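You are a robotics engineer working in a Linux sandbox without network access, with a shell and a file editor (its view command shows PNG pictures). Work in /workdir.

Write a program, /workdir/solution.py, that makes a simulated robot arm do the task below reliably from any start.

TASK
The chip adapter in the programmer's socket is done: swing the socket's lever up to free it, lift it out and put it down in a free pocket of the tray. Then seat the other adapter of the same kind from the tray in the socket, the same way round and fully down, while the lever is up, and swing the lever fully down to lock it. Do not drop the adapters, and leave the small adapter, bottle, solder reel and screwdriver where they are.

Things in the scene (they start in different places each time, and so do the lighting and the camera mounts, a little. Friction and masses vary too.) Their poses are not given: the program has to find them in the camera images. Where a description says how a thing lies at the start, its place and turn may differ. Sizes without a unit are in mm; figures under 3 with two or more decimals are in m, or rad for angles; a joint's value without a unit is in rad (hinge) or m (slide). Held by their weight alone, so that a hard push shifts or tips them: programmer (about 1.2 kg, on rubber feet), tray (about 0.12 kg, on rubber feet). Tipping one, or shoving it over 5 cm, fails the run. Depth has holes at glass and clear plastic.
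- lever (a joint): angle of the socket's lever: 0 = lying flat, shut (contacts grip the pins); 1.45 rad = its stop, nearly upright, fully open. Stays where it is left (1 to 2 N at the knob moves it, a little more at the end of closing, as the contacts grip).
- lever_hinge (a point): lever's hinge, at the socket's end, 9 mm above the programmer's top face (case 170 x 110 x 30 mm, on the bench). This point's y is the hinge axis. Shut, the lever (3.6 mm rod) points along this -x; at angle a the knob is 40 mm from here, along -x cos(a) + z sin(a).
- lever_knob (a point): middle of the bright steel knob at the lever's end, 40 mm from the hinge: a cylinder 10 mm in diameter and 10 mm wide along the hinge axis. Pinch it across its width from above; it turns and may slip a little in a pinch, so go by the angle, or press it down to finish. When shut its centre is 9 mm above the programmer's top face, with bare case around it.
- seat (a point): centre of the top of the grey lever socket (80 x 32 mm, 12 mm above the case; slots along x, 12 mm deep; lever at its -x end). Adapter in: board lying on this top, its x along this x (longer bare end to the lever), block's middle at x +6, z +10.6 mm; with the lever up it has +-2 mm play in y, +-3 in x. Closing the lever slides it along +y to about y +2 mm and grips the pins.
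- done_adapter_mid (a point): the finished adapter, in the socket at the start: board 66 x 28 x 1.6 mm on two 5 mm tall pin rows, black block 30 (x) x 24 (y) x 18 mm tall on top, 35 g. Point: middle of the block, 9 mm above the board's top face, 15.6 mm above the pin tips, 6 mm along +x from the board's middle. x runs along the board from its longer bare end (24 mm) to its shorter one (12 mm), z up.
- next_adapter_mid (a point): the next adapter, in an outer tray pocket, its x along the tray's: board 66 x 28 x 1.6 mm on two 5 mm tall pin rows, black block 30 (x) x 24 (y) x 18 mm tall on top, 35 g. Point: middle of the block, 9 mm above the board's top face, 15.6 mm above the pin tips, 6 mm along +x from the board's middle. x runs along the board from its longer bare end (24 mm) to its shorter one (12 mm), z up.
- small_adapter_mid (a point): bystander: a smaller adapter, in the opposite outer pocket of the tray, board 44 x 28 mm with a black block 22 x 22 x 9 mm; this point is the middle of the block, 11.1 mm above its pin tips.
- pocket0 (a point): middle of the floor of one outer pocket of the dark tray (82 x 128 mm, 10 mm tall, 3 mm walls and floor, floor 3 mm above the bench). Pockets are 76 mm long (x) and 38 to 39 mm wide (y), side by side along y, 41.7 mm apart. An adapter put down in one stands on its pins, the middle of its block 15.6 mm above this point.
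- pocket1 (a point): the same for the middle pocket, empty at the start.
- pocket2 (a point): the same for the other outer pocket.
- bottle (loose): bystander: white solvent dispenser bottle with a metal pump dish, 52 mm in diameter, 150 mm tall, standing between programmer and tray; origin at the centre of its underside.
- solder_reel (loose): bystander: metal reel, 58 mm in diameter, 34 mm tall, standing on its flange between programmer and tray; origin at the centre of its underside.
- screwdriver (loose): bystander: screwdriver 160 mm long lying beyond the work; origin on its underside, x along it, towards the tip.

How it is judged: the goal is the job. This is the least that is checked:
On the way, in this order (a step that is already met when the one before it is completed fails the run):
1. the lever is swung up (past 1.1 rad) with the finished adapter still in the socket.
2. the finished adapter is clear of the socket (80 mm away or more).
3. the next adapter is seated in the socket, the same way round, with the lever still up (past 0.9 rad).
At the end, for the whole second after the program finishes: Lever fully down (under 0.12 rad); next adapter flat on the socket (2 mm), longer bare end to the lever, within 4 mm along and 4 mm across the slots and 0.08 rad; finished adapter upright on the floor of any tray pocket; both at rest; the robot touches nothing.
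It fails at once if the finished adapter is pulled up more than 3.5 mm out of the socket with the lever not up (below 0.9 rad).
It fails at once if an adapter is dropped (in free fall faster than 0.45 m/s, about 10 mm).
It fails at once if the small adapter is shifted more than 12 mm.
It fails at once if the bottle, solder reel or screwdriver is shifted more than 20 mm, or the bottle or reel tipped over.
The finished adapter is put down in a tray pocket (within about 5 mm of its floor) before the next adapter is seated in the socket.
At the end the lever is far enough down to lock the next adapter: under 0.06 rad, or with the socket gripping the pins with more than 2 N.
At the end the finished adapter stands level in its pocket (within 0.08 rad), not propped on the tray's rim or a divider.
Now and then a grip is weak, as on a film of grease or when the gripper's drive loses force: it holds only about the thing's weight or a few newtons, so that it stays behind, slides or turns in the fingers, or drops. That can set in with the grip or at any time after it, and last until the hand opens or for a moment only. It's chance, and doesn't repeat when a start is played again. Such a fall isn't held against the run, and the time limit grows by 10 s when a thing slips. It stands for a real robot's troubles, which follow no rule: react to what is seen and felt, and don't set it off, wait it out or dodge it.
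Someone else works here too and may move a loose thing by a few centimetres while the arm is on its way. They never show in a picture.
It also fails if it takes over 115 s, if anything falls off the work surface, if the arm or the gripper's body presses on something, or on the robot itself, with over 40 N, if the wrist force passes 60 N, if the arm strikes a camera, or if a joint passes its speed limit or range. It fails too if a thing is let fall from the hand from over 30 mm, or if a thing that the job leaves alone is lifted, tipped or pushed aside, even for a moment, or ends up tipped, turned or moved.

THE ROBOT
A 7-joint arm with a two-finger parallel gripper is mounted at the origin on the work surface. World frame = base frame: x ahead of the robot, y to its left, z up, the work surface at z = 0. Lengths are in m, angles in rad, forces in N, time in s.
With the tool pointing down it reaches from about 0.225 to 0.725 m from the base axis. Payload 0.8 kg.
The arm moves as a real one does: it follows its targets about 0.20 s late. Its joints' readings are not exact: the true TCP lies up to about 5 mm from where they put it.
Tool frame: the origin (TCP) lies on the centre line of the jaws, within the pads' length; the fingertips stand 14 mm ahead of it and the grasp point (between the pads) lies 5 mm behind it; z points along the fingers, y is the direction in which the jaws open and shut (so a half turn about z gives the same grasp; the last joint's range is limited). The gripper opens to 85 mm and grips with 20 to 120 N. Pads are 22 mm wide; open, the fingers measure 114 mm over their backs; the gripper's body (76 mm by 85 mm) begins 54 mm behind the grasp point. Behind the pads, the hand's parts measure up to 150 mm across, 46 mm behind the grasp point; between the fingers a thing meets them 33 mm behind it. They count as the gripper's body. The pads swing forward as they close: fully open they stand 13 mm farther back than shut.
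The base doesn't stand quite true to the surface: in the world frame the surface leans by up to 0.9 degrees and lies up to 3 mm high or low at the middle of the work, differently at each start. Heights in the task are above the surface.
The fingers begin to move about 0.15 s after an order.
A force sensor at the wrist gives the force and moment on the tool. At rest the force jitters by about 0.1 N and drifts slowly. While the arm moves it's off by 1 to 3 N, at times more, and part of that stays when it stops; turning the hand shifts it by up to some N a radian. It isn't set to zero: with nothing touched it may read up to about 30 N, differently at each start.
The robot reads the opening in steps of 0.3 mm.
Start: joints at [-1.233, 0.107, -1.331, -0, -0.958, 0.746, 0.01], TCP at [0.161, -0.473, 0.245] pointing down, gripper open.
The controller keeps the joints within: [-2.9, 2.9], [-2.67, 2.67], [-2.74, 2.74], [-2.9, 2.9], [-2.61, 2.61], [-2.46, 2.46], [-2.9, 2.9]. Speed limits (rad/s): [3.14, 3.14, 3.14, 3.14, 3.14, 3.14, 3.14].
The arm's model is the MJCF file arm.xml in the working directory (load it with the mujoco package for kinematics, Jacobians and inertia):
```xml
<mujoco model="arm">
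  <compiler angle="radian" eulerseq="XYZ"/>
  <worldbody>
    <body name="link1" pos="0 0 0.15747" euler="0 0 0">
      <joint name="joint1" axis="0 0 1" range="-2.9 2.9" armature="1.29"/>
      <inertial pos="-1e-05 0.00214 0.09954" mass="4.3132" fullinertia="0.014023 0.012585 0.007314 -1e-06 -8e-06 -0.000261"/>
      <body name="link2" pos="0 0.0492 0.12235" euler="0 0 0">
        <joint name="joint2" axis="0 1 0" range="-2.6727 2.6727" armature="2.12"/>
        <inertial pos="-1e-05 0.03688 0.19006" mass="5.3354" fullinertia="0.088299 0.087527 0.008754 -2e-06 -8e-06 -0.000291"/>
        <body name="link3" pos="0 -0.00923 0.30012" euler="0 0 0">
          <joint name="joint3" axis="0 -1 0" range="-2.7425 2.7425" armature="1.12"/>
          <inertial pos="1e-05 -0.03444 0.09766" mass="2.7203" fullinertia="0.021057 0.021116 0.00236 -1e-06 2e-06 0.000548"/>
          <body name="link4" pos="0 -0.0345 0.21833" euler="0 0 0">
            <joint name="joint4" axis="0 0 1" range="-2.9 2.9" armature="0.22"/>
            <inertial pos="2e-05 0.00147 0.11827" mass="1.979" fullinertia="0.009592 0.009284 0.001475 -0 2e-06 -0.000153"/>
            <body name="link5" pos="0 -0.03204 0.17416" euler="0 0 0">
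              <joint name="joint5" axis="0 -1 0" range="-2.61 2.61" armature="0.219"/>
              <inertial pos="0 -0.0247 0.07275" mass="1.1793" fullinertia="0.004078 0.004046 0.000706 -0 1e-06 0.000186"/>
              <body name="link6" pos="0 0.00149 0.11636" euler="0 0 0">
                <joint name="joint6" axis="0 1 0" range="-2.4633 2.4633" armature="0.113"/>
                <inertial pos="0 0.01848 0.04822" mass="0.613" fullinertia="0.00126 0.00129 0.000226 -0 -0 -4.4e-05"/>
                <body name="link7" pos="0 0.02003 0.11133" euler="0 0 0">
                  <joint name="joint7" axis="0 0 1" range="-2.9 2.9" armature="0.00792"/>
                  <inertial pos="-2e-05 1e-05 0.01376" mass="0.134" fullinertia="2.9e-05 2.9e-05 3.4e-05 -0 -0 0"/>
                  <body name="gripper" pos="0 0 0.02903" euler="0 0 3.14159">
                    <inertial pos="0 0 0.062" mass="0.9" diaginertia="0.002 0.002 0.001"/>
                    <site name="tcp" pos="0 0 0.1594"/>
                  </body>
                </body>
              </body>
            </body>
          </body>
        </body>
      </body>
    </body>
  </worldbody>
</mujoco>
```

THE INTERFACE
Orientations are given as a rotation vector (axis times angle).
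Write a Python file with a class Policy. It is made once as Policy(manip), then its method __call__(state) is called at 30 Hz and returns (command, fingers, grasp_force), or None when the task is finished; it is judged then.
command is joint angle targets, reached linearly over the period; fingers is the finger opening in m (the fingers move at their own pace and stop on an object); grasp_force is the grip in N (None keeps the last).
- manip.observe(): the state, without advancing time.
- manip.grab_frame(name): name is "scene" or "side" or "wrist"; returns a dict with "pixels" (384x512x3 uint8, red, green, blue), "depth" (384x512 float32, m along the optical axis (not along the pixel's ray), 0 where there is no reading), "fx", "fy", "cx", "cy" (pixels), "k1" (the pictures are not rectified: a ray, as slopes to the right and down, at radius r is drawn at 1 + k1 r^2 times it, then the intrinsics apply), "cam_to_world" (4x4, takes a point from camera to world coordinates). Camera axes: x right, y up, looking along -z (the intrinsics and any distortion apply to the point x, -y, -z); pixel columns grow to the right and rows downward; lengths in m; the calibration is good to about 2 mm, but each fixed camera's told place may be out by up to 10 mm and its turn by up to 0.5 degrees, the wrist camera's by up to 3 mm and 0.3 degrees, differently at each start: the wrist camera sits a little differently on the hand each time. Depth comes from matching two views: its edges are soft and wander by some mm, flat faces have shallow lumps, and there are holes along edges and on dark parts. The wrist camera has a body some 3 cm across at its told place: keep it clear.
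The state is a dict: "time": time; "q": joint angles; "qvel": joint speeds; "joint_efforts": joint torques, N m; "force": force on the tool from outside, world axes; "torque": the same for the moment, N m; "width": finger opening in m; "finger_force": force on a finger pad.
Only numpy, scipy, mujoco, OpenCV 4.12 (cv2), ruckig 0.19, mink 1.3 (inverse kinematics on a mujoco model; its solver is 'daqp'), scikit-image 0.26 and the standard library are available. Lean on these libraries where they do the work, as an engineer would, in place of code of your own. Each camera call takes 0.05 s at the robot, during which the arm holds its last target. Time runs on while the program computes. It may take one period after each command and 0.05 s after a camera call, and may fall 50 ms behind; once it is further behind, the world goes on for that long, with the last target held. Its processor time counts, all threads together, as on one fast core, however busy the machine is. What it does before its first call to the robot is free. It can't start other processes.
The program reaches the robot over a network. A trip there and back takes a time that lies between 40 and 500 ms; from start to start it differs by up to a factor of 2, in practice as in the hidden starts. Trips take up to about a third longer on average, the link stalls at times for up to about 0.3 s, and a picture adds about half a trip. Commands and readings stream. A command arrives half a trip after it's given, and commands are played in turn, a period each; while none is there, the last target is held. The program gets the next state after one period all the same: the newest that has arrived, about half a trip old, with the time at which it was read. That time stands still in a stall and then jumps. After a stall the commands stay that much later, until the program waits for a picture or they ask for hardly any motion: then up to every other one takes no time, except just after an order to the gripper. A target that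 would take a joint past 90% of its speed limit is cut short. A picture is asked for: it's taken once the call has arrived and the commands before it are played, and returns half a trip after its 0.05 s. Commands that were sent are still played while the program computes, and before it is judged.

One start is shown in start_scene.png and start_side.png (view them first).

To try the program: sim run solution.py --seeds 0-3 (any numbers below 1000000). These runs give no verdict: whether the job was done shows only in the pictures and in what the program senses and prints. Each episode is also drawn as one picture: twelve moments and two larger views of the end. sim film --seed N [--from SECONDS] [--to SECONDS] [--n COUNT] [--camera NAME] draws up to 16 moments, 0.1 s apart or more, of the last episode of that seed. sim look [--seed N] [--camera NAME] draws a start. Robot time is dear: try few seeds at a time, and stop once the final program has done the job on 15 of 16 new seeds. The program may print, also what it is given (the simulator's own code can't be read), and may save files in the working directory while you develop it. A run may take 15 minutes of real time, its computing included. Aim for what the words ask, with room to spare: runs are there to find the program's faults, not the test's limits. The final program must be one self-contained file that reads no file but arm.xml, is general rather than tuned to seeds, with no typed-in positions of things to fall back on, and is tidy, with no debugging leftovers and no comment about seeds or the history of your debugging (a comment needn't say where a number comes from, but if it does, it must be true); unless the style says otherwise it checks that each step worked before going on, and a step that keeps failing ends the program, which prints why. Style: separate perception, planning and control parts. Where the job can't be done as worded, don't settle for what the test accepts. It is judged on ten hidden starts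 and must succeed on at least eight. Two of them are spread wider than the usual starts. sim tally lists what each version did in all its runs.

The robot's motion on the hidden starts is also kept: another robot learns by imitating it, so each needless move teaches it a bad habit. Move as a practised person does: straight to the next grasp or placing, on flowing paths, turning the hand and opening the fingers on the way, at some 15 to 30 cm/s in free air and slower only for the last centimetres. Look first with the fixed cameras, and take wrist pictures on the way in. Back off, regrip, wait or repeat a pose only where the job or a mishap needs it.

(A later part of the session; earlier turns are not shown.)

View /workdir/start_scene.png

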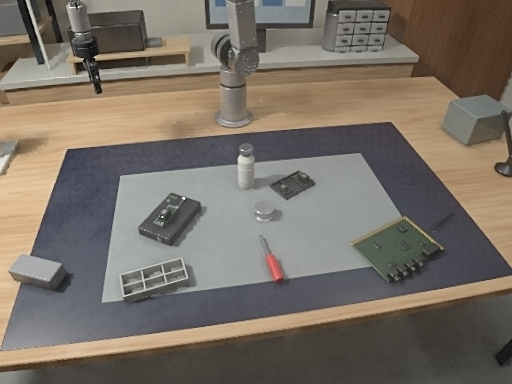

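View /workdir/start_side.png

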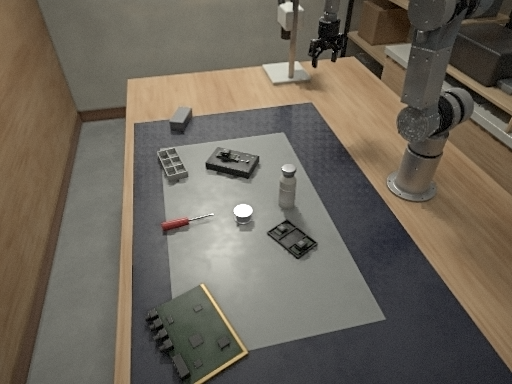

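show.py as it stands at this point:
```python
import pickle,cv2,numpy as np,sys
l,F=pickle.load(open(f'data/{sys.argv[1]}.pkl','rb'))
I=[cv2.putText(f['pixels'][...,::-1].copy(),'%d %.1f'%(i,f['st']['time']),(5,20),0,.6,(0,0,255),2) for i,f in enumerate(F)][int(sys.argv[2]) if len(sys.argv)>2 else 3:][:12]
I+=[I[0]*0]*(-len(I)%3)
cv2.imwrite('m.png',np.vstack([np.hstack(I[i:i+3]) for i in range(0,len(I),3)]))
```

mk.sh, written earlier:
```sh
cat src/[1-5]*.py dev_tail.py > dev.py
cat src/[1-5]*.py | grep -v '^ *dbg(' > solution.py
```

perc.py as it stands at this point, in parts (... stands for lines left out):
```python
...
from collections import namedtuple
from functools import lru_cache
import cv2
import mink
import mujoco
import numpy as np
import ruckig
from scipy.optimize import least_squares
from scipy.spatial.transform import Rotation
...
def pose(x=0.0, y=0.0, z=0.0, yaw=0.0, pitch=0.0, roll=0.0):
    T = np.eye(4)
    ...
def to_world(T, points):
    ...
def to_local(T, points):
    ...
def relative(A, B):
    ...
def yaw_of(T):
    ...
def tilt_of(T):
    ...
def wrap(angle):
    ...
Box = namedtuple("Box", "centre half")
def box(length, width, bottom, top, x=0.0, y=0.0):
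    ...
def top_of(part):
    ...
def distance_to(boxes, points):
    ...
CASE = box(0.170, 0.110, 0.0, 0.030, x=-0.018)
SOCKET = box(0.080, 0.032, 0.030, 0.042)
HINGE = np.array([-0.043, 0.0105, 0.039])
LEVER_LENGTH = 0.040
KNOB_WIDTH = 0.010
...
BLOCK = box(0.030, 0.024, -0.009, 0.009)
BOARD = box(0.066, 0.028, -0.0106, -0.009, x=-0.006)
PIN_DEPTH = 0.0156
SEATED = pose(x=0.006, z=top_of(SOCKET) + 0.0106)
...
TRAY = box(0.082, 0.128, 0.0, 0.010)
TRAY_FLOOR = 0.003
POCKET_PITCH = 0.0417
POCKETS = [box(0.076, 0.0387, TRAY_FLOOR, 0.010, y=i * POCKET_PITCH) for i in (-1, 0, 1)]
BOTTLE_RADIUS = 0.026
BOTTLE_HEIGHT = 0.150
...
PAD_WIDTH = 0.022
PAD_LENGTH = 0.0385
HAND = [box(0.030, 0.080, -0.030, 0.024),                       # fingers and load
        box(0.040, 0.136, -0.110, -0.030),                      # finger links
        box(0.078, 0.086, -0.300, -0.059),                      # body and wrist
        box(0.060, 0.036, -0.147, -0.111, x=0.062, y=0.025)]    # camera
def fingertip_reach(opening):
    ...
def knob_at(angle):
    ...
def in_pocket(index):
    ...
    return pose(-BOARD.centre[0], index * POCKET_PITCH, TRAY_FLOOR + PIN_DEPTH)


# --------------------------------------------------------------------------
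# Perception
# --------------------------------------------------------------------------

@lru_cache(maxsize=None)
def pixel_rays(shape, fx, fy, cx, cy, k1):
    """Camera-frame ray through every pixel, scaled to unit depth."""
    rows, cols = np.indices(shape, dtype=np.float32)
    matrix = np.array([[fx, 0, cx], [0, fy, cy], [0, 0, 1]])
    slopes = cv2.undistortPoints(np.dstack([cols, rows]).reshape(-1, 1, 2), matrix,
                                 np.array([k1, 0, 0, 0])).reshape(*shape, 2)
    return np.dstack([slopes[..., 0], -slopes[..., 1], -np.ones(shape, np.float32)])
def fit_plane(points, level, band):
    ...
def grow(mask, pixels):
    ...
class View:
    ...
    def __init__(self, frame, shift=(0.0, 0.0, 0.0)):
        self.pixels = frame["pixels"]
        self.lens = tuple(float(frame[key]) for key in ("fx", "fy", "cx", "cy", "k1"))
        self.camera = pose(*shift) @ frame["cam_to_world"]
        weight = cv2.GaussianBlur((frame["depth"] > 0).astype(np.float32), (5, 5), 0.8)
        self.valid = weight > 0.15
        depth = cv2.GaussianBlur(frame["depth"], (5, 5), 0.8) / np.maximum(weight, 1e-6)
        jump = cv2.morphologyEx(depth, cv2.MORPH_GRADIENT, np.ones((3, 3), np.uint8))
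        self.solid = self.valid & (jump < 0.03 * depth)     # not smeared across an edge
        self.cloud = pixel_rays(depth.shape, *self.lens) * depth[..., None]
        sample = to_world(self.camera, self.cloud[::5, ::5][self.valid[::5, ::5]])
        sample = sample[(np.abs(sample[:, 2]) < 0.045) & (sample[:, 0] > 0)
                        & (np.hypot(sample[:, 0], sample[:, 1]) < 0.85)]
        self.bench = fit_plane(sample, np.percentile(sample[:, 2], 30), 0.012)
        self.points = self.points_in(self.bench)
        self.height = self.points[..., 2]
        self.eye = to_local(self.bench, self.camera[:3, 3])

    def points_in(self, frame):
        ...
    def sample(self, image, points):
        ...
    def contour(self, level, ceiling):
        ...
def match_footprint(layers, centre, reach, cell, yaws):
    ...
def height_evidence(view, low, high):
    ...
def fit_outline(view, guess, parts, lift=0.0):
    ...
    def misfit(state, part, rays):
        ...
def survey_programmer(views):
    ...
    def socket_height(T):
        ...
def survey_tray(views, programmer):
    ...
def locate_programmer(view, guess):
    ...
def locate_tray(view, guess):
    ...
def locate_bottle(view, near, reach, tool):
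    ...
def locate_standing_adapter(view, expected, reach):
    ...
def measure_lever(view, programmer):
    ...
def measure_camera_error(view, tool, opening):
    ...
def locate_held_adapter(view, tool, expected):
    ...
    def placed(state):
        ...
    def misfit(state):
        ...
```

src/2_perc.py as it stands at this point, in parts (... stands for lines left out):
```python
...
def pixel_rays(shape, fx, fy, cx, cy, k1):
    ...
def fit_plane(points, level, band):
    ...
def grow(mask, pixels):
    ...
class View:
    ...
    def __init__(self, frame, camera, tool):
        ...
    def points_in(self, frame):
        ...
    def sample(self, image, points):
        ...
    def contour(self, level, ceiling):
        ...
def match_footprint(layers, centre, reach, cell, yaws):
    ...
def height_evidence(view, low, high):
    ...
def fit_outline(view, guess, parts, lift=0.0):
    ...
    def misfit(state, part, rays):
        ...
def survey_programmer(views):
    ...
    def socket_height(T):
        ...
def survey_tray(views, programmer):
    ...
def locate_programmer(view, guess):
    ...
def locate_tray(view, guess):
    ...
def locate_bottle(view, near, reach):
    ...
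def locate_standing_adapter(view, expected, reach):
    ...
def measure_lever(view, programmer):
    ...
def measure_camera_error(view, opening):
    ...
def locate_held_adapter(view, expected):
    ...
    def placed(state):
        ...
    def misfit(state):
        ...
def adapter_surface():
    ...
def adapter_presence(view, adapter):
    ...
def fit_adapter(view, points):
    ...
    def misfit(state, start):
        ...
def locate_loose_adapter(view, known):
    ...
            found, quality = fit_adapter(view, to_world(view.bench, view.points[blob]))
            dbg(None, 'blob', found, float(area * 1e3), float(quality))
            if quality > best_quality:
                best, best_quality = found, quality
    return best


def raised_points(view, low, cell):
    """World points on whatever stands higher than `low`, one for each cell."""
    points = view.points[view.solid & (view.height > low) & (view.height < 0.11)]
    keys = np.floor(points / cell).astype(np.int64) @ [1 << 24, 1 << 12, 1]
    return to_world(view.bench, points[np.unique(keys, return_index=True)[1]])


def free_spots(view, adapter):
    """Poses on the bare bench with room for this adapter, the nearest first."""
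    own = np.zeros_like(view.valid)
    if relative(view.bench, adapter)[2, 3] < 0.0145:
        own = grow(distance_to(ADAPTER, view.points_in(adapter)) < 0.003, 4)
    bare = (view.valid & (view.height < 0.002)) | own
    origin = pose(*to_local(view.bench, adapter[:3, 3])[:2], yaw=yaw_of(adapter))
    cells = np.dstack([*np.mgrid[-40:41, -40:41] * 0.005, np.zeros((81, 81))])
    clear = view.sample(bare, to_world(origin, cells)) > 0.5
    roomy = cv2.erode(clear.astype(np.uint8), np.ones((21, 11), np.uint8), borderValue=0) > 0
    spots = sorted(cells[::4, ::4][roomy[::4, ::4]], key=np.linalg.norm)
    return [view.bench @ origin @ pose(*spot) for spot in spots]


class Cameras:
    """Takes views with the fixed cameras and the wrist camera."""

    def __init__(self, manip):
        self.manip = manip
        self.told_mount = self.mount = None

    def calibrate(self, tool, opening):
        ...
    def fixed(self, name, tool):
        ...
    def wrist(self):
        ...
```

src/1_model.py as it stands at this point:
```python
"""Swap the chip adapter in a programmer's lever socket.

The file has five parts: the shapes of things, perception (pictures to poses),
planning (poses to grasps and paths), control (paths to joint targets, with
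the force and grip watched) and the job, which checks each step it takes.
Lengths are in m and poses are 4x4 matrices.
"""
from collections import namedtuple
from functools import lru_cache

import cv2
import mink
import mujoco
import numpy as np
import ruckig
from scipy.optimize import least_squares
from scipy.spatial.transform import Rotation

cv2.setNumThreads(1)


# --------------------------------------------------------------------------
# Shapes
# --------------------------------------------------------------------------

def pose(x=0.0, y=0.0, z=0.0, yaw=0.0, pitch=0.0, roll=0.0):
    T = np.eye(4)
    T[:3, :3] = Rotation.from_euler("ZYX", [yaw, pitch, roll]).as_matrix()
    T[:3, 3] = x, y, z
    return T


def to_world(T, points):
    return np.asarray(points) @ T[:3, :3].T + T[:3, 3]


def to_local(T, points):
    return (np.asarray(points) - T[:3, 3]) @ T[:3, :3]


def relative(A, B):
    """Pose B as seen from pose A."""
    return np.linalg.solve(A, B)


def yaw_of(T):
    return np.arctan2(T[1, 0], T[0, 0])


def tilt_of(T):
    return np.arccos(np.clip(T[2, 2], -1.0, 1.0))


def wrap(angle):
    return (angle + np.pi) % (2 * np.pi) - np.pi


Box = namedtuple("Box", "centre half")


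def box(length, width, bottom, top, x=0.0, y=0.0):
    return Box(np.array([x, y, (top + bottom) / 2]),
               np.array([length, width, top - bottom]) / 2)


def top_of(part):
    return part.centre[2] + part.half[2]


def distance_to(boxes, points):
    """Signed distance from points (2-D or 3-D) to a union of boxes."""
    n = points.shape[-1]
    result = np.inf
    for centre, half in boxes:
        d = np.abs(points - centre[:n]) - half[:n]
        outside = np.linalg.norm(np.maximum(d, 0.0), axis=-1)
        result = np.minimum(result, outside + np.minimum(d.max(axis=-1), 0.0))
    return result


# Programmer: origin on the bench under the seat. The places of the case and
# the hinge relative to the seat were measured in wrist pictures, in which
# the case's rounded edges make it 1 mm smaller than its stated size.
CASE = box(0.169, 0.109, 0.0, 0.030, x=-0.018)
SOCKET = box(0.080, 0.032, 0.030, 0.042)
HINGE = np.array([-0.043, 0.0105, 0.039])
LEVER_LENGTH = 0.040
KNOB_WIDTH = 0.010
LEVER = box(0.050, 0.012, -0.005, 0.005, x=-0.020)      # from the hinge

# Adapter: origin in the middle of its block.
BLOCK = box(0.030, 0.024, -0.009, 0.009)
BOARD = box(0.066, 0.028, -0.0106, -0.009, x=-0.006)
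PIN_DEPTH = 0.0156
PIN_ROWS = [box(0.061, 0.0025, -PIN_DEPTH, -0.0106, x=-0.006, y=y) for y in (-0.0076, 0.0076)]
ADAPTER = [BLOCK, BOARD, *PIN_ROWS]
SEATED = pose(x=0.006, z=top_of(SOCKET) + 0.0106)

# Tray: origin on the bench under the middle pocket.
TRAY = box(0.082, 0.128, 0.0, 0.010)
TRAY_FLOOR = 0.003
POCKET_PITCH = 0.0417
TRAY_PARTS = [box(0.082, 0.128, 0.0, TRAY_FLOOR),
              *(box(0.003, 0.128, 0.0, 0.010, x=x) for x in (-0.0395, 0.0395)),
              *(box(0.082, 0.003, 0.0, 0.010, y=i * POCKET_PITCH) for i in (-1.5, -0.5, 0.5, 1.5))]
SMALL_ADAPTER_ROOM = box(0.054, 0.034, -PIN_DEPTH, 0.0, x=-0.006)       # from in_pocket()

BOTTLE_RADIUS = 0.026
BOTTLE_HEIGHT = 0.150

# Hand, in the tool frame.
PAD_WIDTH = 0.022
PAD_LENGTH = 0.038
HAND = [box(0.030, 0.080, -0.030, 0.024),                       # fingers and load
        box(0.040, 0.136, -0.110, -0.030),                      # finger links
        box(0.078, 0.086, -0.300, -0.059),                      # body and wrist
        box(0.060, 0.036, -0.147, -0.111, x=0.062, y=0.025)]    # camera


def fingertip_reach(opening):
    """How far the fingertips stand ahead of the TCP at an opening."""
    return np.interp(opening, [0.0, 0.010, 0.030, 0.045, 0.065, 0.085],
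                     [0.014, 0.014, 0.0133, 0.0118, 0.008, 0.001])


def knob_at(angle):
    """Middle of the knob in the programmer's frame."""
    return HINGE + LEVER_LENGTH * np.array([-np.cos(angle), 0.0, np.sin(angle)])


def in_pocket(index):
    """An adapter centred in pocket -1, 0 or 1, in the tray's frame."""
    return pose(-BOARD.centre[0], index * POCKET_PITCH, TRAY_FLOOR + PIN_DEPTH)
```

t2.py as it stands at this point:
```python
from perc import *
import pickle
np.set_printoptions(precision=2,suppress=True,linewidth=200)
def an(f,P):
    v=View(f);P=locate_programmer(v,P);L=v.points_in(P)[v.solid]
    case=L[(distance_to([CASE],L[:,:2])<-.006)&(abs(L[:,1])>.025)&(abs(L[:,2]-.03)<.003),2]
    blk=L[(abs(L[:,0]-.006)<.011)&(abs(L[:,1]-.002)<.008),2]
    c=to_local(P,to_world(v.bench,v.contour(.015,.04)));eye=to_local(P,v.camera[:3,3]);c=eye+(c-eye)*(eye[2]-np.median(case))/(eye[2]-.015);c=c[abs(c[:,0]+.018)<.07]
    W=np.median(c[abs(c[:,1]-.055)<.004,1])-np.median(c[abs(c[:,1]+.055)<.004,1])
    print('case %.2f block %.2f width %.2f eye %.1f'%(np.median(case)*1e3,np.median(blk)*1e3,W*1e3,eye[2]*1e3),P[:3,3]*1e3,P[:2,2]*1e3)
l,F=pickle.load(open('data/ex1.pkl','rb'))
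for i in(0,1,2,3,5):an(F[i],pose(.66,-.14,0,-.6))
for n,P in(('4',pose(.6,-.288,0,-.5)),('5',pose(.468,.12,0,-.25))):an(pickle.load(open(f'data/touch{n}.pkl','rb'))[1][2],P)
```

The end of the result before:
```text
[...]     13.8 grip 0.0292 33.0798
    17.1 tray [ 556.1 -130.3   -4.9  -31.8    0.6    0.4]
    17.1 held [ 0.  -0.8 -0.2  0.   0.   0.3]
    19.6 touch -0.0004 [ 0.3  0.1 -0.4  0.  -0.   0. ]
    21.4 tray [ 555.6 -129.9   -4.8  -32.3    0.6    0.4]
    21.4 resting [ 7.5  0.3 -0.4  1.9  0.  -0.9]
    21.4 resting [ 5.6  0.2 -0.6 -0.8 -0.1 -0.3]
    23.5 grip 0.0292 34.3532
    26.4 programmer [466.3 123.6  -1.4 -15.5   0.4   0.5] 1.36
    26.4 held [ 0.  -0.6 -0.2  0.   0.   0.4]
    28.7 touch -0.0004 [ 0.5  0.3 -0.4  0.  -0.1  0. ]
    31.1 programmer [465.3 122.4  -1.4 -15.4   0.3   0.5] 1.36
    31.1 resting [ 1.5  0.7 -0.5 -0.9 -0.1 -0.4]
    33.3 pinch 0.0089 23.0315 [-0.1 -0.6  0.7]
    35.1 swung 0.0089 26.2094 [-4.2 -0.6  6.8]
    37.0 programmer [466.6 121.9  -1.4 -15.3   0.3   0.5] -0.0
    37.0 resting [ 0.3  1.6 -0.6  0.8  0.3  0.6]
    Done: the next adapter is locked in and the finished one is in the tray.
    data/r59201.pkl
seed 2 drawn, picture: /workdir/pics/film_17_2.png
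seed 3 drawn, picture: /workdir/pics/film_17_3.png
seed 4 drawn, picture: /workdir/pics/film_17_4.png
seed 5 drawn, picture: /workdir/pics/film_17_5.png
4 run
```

```bash
cd /workdir; cat > inject.py <<'E'
_Q=Policy
class Policy(_Q):
    n=0;k=0;prev=1
    def __call__(s,st):
        r=super().__call__(st)
        if r is None:return r
        if not hasattr(s,'which'):
            g=np.random.default_rng(int(abs(st['force'][0])*2)+100*int(abs(st['force'][1])));s.which=g.integers(1,3);s.when=g.integers(25,110);print('INJECT',s.which,s.when)
        hold=abs(r[1]-.018)<1e-6
        if hold and not s.prev:s.n+=1;s.k=0
        s.prev=hold;s.k+=1
        if hold and s.n==s.which and s.when<=s.k<s.when+9:return r[0],.0312,r[2]
        return r
E
cat dev.py inject.py > devi.py; sim run devi.py --seeds 8-9
```

```text
seed 8: stopped at 28.32 s: the arm or the gripper's body pressed on something with over 40 N (gripper body on bottle_c3) (28.32 s, 1.42 s of it while the program computed)
  peaks (forces smoothed over 0.04 s; joint_speed as a share of its limit): {'wrist_N': 40.46, 'joint_speed': 0.8}
  printed:
    0.5 survey [ 606.  -102.     0.    22.5    0.     0. ] [486.  180.    0.   -7.5   0.    0. ] [505.4  -5.3  -0. ] [0.4 1.1 2. ]
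    INJECT 2 79
    3.9 programmer [590.1 -98.4  -3.6  19.2   0.7  -0. ] 0.02
    6.5 pinch 0.0089 23.545 [-0.1  0.6  0.3]
    8.3 swung 0.0089 21.0017 [-5.2  0.8  2.2]
    10.4 programmer [588.3 -97.6  -3.4  19.2   0.7   0.1] 1.33
    10.4 resting [-0.1  1.9 -0.7 -0.5 -0.6 -0.1]
    12.5 grip 0.0292 34.0938
    15.4 tray [483.6 182.7  -3.   -9.7   0.5  -0.3]
    15.4 held [-0.   0.6 -0.6  0.   0.  -0.2]
    17.7 touch -0.0006 [ 0.3  0.3 -0.6 -0.  -0.   0. ]
    19.4 tray [483.  182.5  -2.9  -9.2   0.5  -0.3]
    19.4 resting [ 5.5  0.4 -0.7  0.2 -0.2  0. ]
    19.4 resting [ 3.6 -0.5 -0.5 -0.6 -0.4  0. ]
    21.5 grip 0.0292 34.441
    24.4 programmer [588.7 -97.5  -3.4  19.5   0.7   0.1] 1.33
    Mishap: the adapter slipped out of the fingers.
    24.4 at [618.3 -66.2 120.4]
        blob [ 765.1  -53.1    3.4  -24.   -11.9 -106.8] 1.058 0.3237
        blob [ 741.4    8.    17.4  -88.8    1.1 -179.1] 2.1796 0.5101
        blob [ 541.3  -14.8    6.6   78.6   -0.5 -175.3] 1.1318 0.7956
    25.7 right [ -6.   -2.2 -11.3  90.   55.7  -0. ] [423.6 -93.1  11.7  78.6   0.3 -95.6] 5 125 2
seed 9: ran (22.07 s, 1.34 s of it while the program computed)
  peaks (forces smoothed over 0.04 s; joint_speed as a share of its limit): {'wrist_N': 6.86, 'joint_speed': 0.62}
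  printed:
    0.6 survey [558.  282.    0.  -22.5   0.    0. ] [ 522. -168.    0.   15.    0.    0.] [488.8  40.3  -0. ] [-0.2 -1.6  1.8]
    INJECT 1 37
    5.2 programmer [553.2 272.1  -4.2 -25.7   0.2  -0.8] -0.01
    7.7 pinch 0.0089 23.5167 [ 0.1 -1.2  1. ]
    9.5 swung 0.0089 19.5875 [-4.  -0.5 -1. ]
    11.7 programmer [551.8 272.8  -4.5 -25.5   0.5  -1. ] 1.37
    11.7 resting [-0.2  1.7 -0.8  0.8 -0.1  0.4]
    13.8 grip 0.0292 32.2691
    Mishap: the adapter slipped out of the fingers.
    16.0 at [618.2 136.4 113.6]
        blob [616.  123.5  10.8 162.6   0.   -6.2] 0.6991 0.4674
        blob [ 759.6  259.   -11.3 -154.7   -2.8  179. ] 3.4403 0.4962
        blob [617.5 120.8  11.  165.   -0.5 -10.2] 0.9857 0.5472
        blob [ 687.   409.1  -11.5 -106.1   -1.3 -175.8] 1.9285 0.6007
    Stopped: cannot find room to stand the fallen adapter up.
    WEAK 15.4083 15.4083 1
    data/r89197.pkl
seed 8 drawn, picture: /workdir/pics/film_19_8.png
seed 9 drawn, picture: /workdir/pics/film_19_9.png
2 run
```

View /workdir/pics/film_19_8.png

```bash
cd /workdir; python show.py r89197 4
```

View /workdir/m.png

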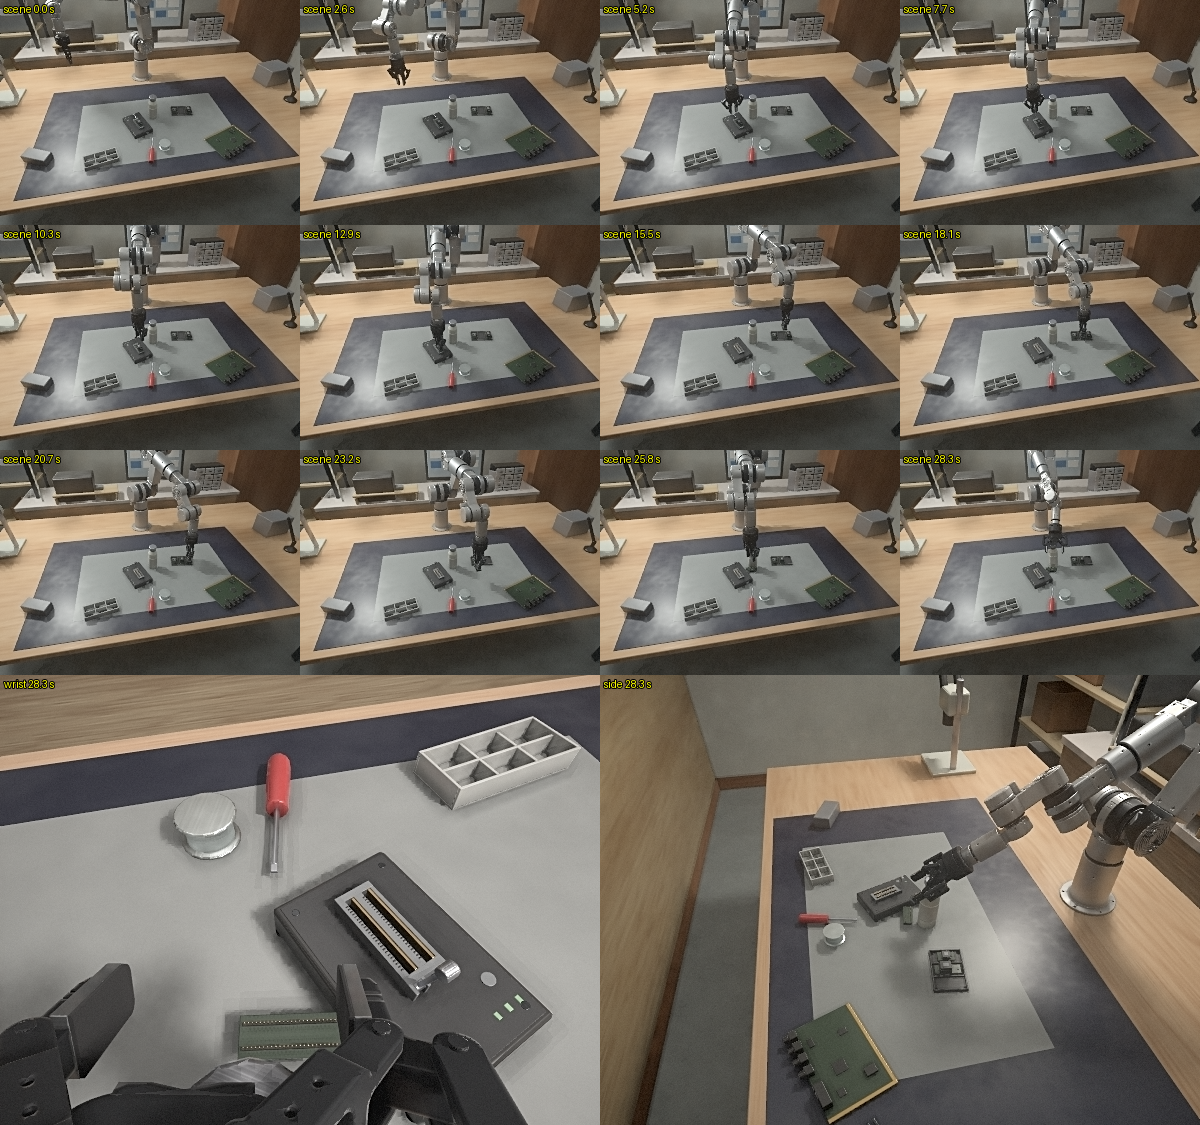

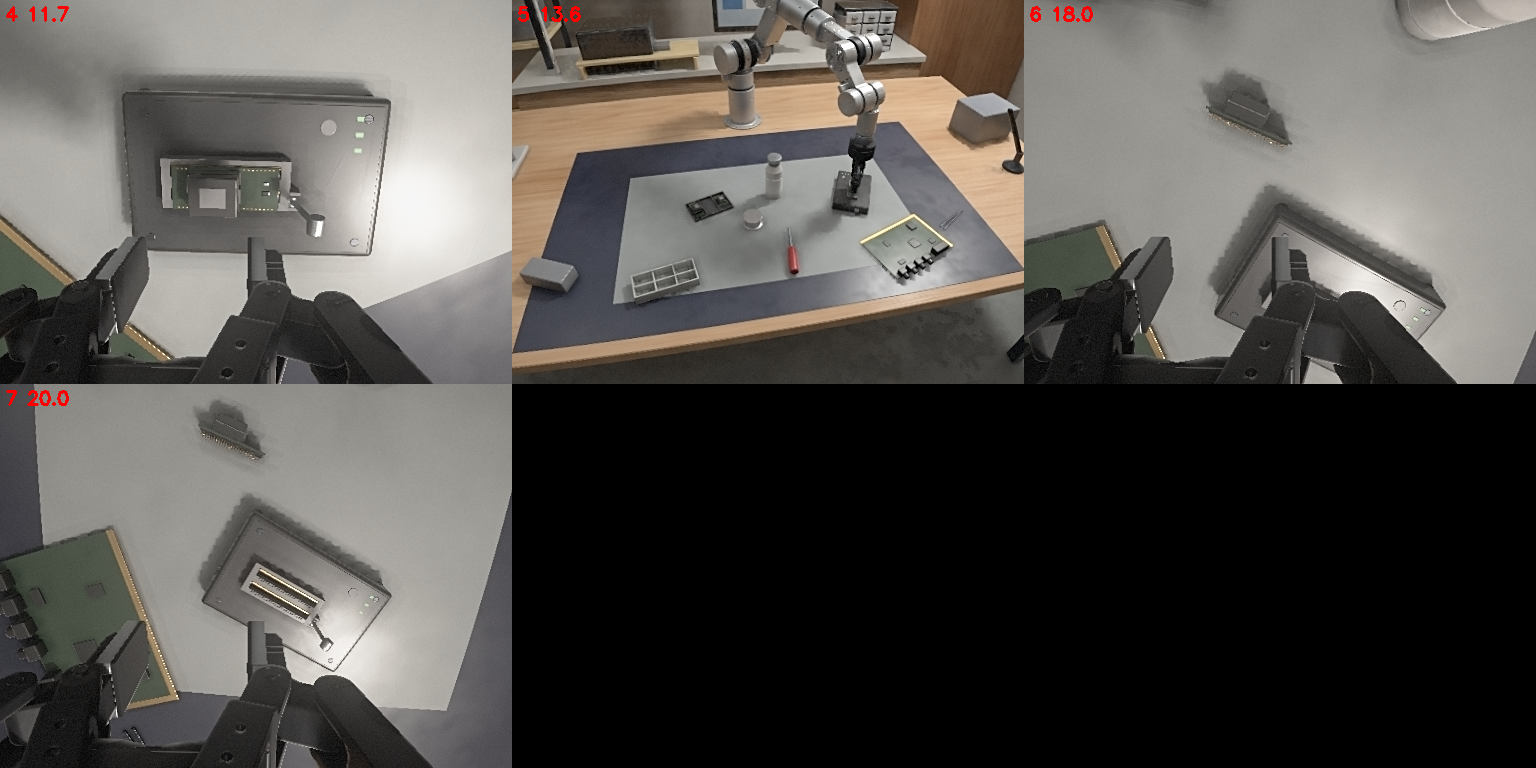

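```bash
cd /workdir; python - <<'E'
s=open('src/2_perc.py').read()
a=s.index('@lru_cache(maxsize=None)\ndef adapter_surface');b=s.index('def raised_points')
s=s[:a]+'''def render_depth(camera, rays, things):
    """Depth along some pixel rays to things, each given as (pose, boxes)."""
    depth = np.full(rays.shape[:2], np.inf, np.float32)
    for T, boxes in things:
        eye = relative(T, camera)
        slowness = 1 / (np.array(cv2.split(cv2.transform(rays, eye[:3, :3]))) + 1e-12)
        for centre, half in boxes:
            a, b = (np.float32(corner - eye[:3, 3])[:, None, None] * slowness
                    for corner in (centre - half, centre + half))
            enter, leave = np.minimum(a, b).max(axis=0), np.maximum(a, b).min(axis=0)
            np.minimum(depth, enter, out=depth, where=(0 < enter) & (enter < leave))
    return depth


def fit_adapter(view, blob, background, usable):
    """The adapter pose, any way up, whose drawn depth best matches a blob of pixels.

    Also returns the share of the surrounding depth error that it explains.
    """
    rows, cols = np.nonzero(blob)
    radius = int(0.052 * view.lens[0] / view.depth[blob].mean())
    window = tuple(slice(max(0, int(c.mean()) - radius), int(c.mean()) + radius)
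                   for c in (rows, cols))
    rays, seen, behind, usable = (np.ascontiguousarray(image[window]) for image in
                                  (view.rays, view.depth, background, usable))
    middle = view.points[blob].mean(axis=0)

    def drawn(state):
        depth = render_depth(view.camera, rays, [(view.bench @ pose(*state), ADAPTER)])
        return cv2.GaussianBlur(np.minimum(depth, behind), (7, 7), 1.3)

    def error(depth):
        return np.minimum(np.abs(depth - seen), 0.008) * usable

    def cost(state):
        sunk = max(0.0, -lowest_point(pose(*state), ADAPTER) - 0.001)
        return error(drawn(state)).sum() * (1 + 100 * sunk)

    def centred(yaw, roll):
        state = np.array([*middle, yaw, 0.0, roll])
        depth = drawn(state)
        shown = usable & (depth < behind - 0.004)
        if shown.any():
            centroid = (rays[shown] * depth[shown][:, None]).mean(axis=0)
            state[:3] += middle - to_world(relative(view.bench, view.camera), centroid)
        state[2] -= min(0.0, lowest_point(pose(*state), ADAPTER))
        return state

    def refined(state, size, budget):
        simplex = state + size * np.vstack([np.zeros(6), np.diag([1, 1, 1, 50, 50, 80])])
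        return minimize(cost, state, method="Nelder-Mead",
                        options={"initial_simplex": simplex, "maxfev": budget}).x

    states = [centred(yaw, roll) for yaw in np.arange(16) * np.pi / 8
              for roll in np.arange(8) * np.pi / 4]
    for keep, size, budget in ((12, 0.004, 50), (4, 0.003, 120), (2, 0.002, 120)):
        states = [refined(state, size, budget) for state in sorted(states, key=cost)[:keep]]
    best = min(states, key=cost)
    around = grow(drawn(best) < behind - 0.004, 6)
    explained = 1 - error(drawn(best))[around].sum() / (error(behind)[around].sum() + 1e-9)
    return view.bench @ pose(*best), explained * usable[around].mean() if around.any() else 0.0


def locate_loose_adapter(view, known):
    """Pose of an adapter lying anywhere among the `known` (pose, boxes), or None."""
    bench = (view.bench, [box(4.0, 4.0, -0.1, 0.0)])
    background = np.minimum(render_depth(view.camera, view.rays, [bench, *known]), 1.0)
    usable = view.valid & ~grow(view.valid & (view.height > 0.09), 5)
    mask = usable & (view.depth < background - 0.004)
    mask &= grow(~grow(~mask, 3), 12) & grow(~grow(~mask, 1), 1)
    count, labels = cv2.connectedComponents(grow(mask, 2).astype(np.uint8))
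    best, best_quality = None, 0.55
    for label in range(1, count):
        blob = mask & (labels == label)
        area = ((view.depth[blob] / view.lens[0]) ** 2).sum()
        cut_off = blob[[0, -1]].any() or blob[:, [0, -1]].any()
        if 0.0005 < area < 0.005 and view.height[blob].max() > 0.016 and not cut_off:
            found, quality = fit_adapter(view, blob, background, usable)
            dbg(None, 'blob', found, float(area * 1e3), float(quality))
            if quality > best_quality:
                best, best_quality = found, quality
    return best


'''+s[b:]
a=s.index('def free_spots');b=s.index('class Cameras')
s=s[:a]+s[b:]
s=s.replace("        self.cloud = pixel_rays(depth.shape, *self.lens) * depth[..., None]","        self.depth, self.rays = depth, pixel_rays(depth.shape, *self.lens)\n        self.cloud = self.rays * depth[..., None]")
open('src/2_perc.py','w').write(s)
s=open('src/1_model.py').read()
s=s.replace("import least_squares","import least_squares, minimize").replace("from scipy.spatial.transform","from scipy.spatial import KDTree\nfrom scipy.spatial.transform")
s=s.replace('''# Programmer: origin''','''def lowest_point(T, boxes):
    return T[2, 3] + min(T[2, :3] @ centre - np.abs(T[2, :3]) @ half for centre, half in boxes)


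# Programmer: origin''')
open('src/1_model.py','w').write(s)
E
sh mk.sh; cat > t3.py <<'E'
import dev,pickle,time
from dev import *
np.set_printoptions(precision=1,suppress=True,linewidth=200)
l,F=pickle.load(open('data/r89197.pkl','rb'))
P=pose(.5518,.2728,-.0045,*np.radians([-25.5,.5,-1]))
for f in F[6:8]:
    v=View(f,f['cam_to_world'],None);t=time.time();p=locate_programmer(v,P);p=P if p is None else p
    locate_loose_adapter(v,[(p,[CASE,SOCKET]),(p@pose(*HINGE,pitch=1.37),[LEVER])]);print(time.time()-t)
l,F=pickle.load(open('data/ex1.pkl','rb'));g=np.random.default_rng(0)
for fi in (8,1):
  f=F[fi];v=View(f,f['cam_to_world'],None)
  if fi==8:
    T=locate_tray(v,pose(.587,.2,0,.27));A=locate_standing_adapter(v,T@in_pocket(1),(.02,.01))
    if relative(T,A)[0,3]<0:print('flipped?',relative(T,A)[:3,3]*1e3)
    known=[(T,TRAY_PARTS),(A,ADAPTER)];print('no target');locate_loose_adapter(v,known);known.append((T@in_pocket(-1),[SMALL_ADAPTER_ROOM]))
  else:
    T=locate_programmer(v,pose(.66,-.14,0,-.6));known=[(T,[CASE,SOCKET]),(T@pose(*HINGE),[LEVER])];print('seated');locate_loose_adapter(v,known);known.append((T@SEATED@pose(y=.002),ADAPTER))
  d0=dev.dbg;dev.dbg=lambda *a:q.append(round(a[-1],2))
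  C=np.array([c+h*(np.array(i)/3-1) for c,h in ADAPTER for i in np.ndindex(7,7,7)])
  for k in range(14):
    roll=g.choice([0,1.68,-1.68,np.pi])+g.normal()*.25;X=T@pose(*g.uniform(-.06,.04,1),*g.uniform(-.09,.09,1),.09,g.uniform(-3,3),g.normal()*.15,roll)
    while lowest_point(relative(T,X),ADAPTER)>0 and min(distance_to(b,to_local(K,to_world(X,C))).min() for K,b in known)>0:X[2,3]-=.0005
    d=render_depth(v.camera,v.rays,[(X,ADAPTER)]);m=grow(d<v.depth,4);D=np.where(m,cv2.GaussianBlur(np.minimum(d,v.depth),(0,0),1.)+g.normal(size=m.shape)*.0006,f['depth']).astype('f4')
    q=[];t=time.time();R=locate_loose_adapter(View(dict(f,depth=D),v.camera,None),known)
    print(k,round(roll,1),q,None if R is None else (relative(X,R)[:3,3]*1e3,Rotation.from_matrix(relative(X,R)[:3,:3]).as_rotvec(degrees=True)),round(time.time()-t,1))
  dev.dbg=d0
E
OMP_NUM_THREADS=1 python t3.py
```

```text
    blob [615.2 120.9   9.5 -18.5   0.6  95.6] 1.1213 0.6274
0.7343723773956299
    blob [614.9 119.9  10.6 -18.3   0.5  93.3] 1.2243 0.603
0.48836851119995117
no target
    blob [592.6 159.5  16.8  15.4   0.2   0.3] 1.0708 0.1829
    blob [613.6  20.   22.2 -86.9   2.6 176.9] 3.0194 0.3996
    blob [ 452.4  -12.4   41.5   97.6   83.6 -108.1] 2.3585 0.3443
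0 3.1 [0.4, 0.82, 0.35] (array([-0., -0.,  0.]), array([ 0., -0., -0.])) 1.4
1 -1.9 [0.84, 0.4, 0.35] (array([0., 0., 0.]), array([-0. ,  0. , -0.1])) 1.4
2 3.0 [0.4, 0.74, 0.34] (array([0., 0., 0.]), array([-0. ,  0.1,  0. ])) 1.4
3 1.6 [0.85, 0.4, 0.34] (array([-0.1, -0.1,  0. ]), array([-0.2, -0. , -0.1])) 1.4
4 -0.3 [0.9, 0.4, 0.34] (array([-0. ,  0. , -0.1]), array([ 0.,  0., -0.])) 1.4
5 -1.5 [0.83, 0.4, 0.35] (array([ 0., -0.,  0.]), array([ 0. ,  0. , -0.1])) 1.4
6 2.0 [0.4, 0.65, 0.34] (array([-0., -0.,  0.]), array([-0. , -0. ,  0.1])) 1.4
7 1.8 [0.4, 0.61, 0.35] (array([ 0. , -0. ,  0.1]), array([-0.3,  0.1, -0. ])) 1.4
8 1.8 [0.86, 0.4, 0.35] (array([-0., -0.,  0.]), array([ 0., -0.,  0.])) 1.4
9 -1.9 [0.55, 0.4, 0.35] None 1.4
10 3.3 [0.4, 0.75, 0.34] (array([-12.,  -0.,   0.]), array([  -0.1,    0.1, -180. ])) 1.3
11 1.6 [0.84, 0.4, 0.34] (array([-0. , -0.1, -0.1]), array([ 0.3, -0. ,  0. ])) 1.3
12 2.9 [0.4, 0.82, 0.35] (array([0.1, 0. , 0. ]), array([-0.1, -0. , -0. ])) 1.3
13 -1.8 [0.4, 0.87, 0.34] (array([ 0., -0., -0.]), array([-0.1,  0. , -0. ])) 1.3
seated
    blob [ 667.  -139.3   48.7  144.9   -0.4   85.8] 0.8755 0.4238
    blob [605.2  30.2  23.4 145.6   0.5 174.4] 2.7979 0.3477
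    blob [ 451.7  -23.9   45.1   37.1   84.3 -107.7] 2.4493 0.3089
0 2.9 [0.7, 0.35, 0.18] (array([-12. ,   0.1,   0. ]), array([   0.1,   -0.5, -179.9])) 1.4
1 -1.8 [0.73, 0.35, 0.31] (array([-0.,  0., -0.]), array([-0. ,  0. ,  0.2])) 1.4
2 1.8 [0.79, 0.35, 0.32] (array([ 0.,  0., -0.]), array([0. , 0. , 0.1])) 1.4
3 -0.2 [0.78, 0.35, 0.19] (array([ 0., -0.,  0.]), array([-0. , -0.1, -0. ])) 1.4
4 1.7 [0.67, 0.35, 0.19] (array([ 0., -0., -0.]), array([0., 0., 0.])) 1.3
5 -1.8 [0.7, 0.35, 0.18] (array([-0.,  0.,  0.]), array([0., 0., 0.])) 1.4
6 0.3 [0.78, 0.35, 0.31] (array([-0. , -0. , -0.1]), array([-0.1, -0. , -0. ])) 1.4
7 3.3 [0.81, 0.35, 0.3] (array([0., 0., 0.]), array([-0.1, -0.1,  0. ])) 1.4
8 -1.7 [0.61, 0.35, 0.31] (array([-0.,  0.,  0.]), array([0., 0., 0.])) 1.3
9 -0.2 [0.82, 0.35, 0.31] (array([ 0. , -0.1,  0. ]), array([ 0.1,  0. , -0.1])) 1.3
10 2.7 [0.67, 0.35, 0.31] (array([-0.,  0.,  0.]), array([-0.1, -0.2, -0.1])) 1.4
11 0.2 [0.78, 0.35, 0.18] (array([-0., -0., -0.]), array([0. , 0.1, 0. ])) 1.4
12 -0.6 [0.72, 0.35, 0.31] (array([-0. ,  0. , -0.1]), array([ 0., -0., -0.])) 1.3
13 3.3 [0.78, 0.35, 0.32] (array([-12.,  -0.,   0.]), array([ -0. ,  -0.3, 180. ])) 1.3
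```

```bash
cd /workdir; python - <<'E'
s=open('src/2_perc.py').read()
s=s.replace("def fit_adapter(view, blob, background, usable):","def fit_adapter(view, blob, known, background, usable):").replace("fit_adapter(view, blob, background, usable)","fit_adapter(view, blob, known, background, usable)")
s=s.replace('''    middle = view.points[blob].mean(axis=0)
''','''    middle = view.points[blob].mean(axis=0)
    solids = [(relative(T, view.bench), part) for T, boxes in known for part in boxes]
    solids = [(T, part) for T, part in solids if distance_to([part], to_world(T, middle)) < 0.045]
    probes = np.array([centre + half * (np.array(index) - 1)
                       for centre, half in (BLOCK, BOARD) for index in np.ndindex(3, 3, 3)])

    def sunk(state):
        placed = pose(*state)
        gaps = [distance_to([part], to_world(T @ placed, probes)).min() for T, part in solids]
        return max(0.0, -min([lowest_point(placed, ADAPTER), *gaps]) - 0.0015)
''')
s=s.replace('''        sunk = max(0.0, -lowest_point(pose(*state), ADAPTER) - 0.001)
        return error(drawn(state)).sum() * (1 + 100 * sunk)''','''        return error(drawn(state)).sum() * (1 + 100 * sunk(state))''')
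s=s.replace("(7, 7), 1.3)","(0, 0), SIG)")
s=s.replace('''        depth = drawn(state)
        shown''','''        depth = drawn(state)
        shown''')
open('src/2_perc.py','w').write(s)
E
sh mk.sh; cat > t4.py <<'E'
import dev,pickle,time
from dev import *
np.set_printoptions(precision=1,suppress=True,linewidth=200)
for dev.SIG in (1.3,1.8,2.3):
  print(dev.SIG)
  l,F=pickle.load(open('data/r89197.pkl','rb'))
  P=pose(.5518,.2728,-.0045,*np.radians([-25.5,.5,-1]))
  for f in F[6:8]+F[4:5]:
    v=View(f,f['cam_to_world'],None);p=locate_programmer(v,P);p=P if p is None else p
    locate_loose_adapter(v,[(p,[CASE,SOCKET]),(p@pose(*HINGE,pitch=1.37),[LEVER])])
  l,F=pickle.load(open('data/ex1.pkl','rb'));f=F[8];v=View(f,f['cam_to_world'],None);T=locate_tray(v,pose(.587,.2,0,.27));print('tray');locate_loose_adapter(v,[(T,TRAY_PARTS)])
  f=F[1];v=View(f,f['cam_to_world'],None);T=locate_programmer(v,pose(.66,-.14,0,-.6));print('seated');locate_loose_adapter(v,[(T,[CASE,SOCKET]),(T@pose(*HINGE),[LEVER])])
E
OMP_NUM_THREADS=1 python t4.py
```

```text
1.3
    blob [615.2 120.9   9.3 -18.5   0.5  95.6] 1.1213 0.6382
    blob [614.7 119.9  10.3 -18.1   0.5  93.1] 1.2243 0.6246
    blob [ 560.   271.3   50.6 -140.3    2.6  -94. ] 0.9023 -0.0657
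tray
    blob [582.5 242.2  20.8  15.9   0.9   1. ] 1.7615 0.7814
    blob [594.4 159.1  16.2  17.5   0.2   0.5] 1.0708 0.2428
    blob [613.6  20.   22.2 -87.2   3.1 176.3] 3.0194 0.4002
    blob [ 451.7  -10.8   42.1  107.4   80.4 -100.8] 2.3585 0.3293
seated
    blob [ 663.9 -144.7   52.9  -33.7    0.6   97.1] 0.8755 0.2252
    blob [ 615.    23.3   23.6  -35.3   -0.8 -173.6] 2.7979 0.3482
    blob [ 452.3  -23.8   43.7   36.3   85.7 -109.9] 2.4493 0.3237
1.8
    blob [615.1 120.7   9.3 -18.6   0.6  96.4] 1.1213 0.6468
    blob [614.5 119.5  10.7 -18.3   0.5  91. ] 1.2243 0.6515
    blob [556.3 277.4  54.5 155.5  -0.6  70.7] 0.9023 -0.0818
tray
    blob [582.5 242.1  20.9  16.5   0.8   2.6] 1.7615 0.7767
    blob [594.4 160.1  16.2  17.3   0.2   0.5] 1.0708 0.3213
    blob [ 614.1   32.    22.7   93.    -3.2 -178. ] 3.0194 0.3849
    blob [451.7 -10.1  41.3  -6.   86.8 145.9] 2.3585 0.3313
seated
    blob [ 662.6 -144.    52.9  144.    -0.5  -97. ] 0.8755 0.2579
    blob [ 615.3   22.8   23.4  -33.8   -1.8 -174.7] 2.7979 0.3529
    blob [ 452.5  -24.    40.3   45.7   84.  -101.3] 2.4493 0.3285
2.3
    blob [615.  120.4   9.4 -19.    0.4  96.4] 1.1213 0.6164
    blob [614.5 119.4  11.1 -18.1   0.5  88.9] 1.2243 0.6423
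    blob [560.2 275.3  52.2 -94.8   5.2 -83.2] 0.9023 -0.107
tray
    blob [582.4 242.1  21.   16.5   0.8   2.5] 1.7615 0.7496
    blob [594.9 161.1  16.2  15.2   0.2   0.6] 1.0708 0.3231
    blob [ 614.1   31.8   22.9   93.7   -3.1 -179.2] 3.0194 0.3647
    blob [451.9 -10.1  41.9   5.2  86.9 158.1] 2.3585 0.3279
seated
    blob [ 662.2 -143.8   52.9  144.    -0.9  -96.7] 0.8755 0.2291
    blob [612.9  20.2  23.4 -77.8   1.9 179.6] 2.7979 0.2996
    blob [ 451.   -26.2   40.9   29.9   79.8 -103.8] 2.4493 0.3148
```

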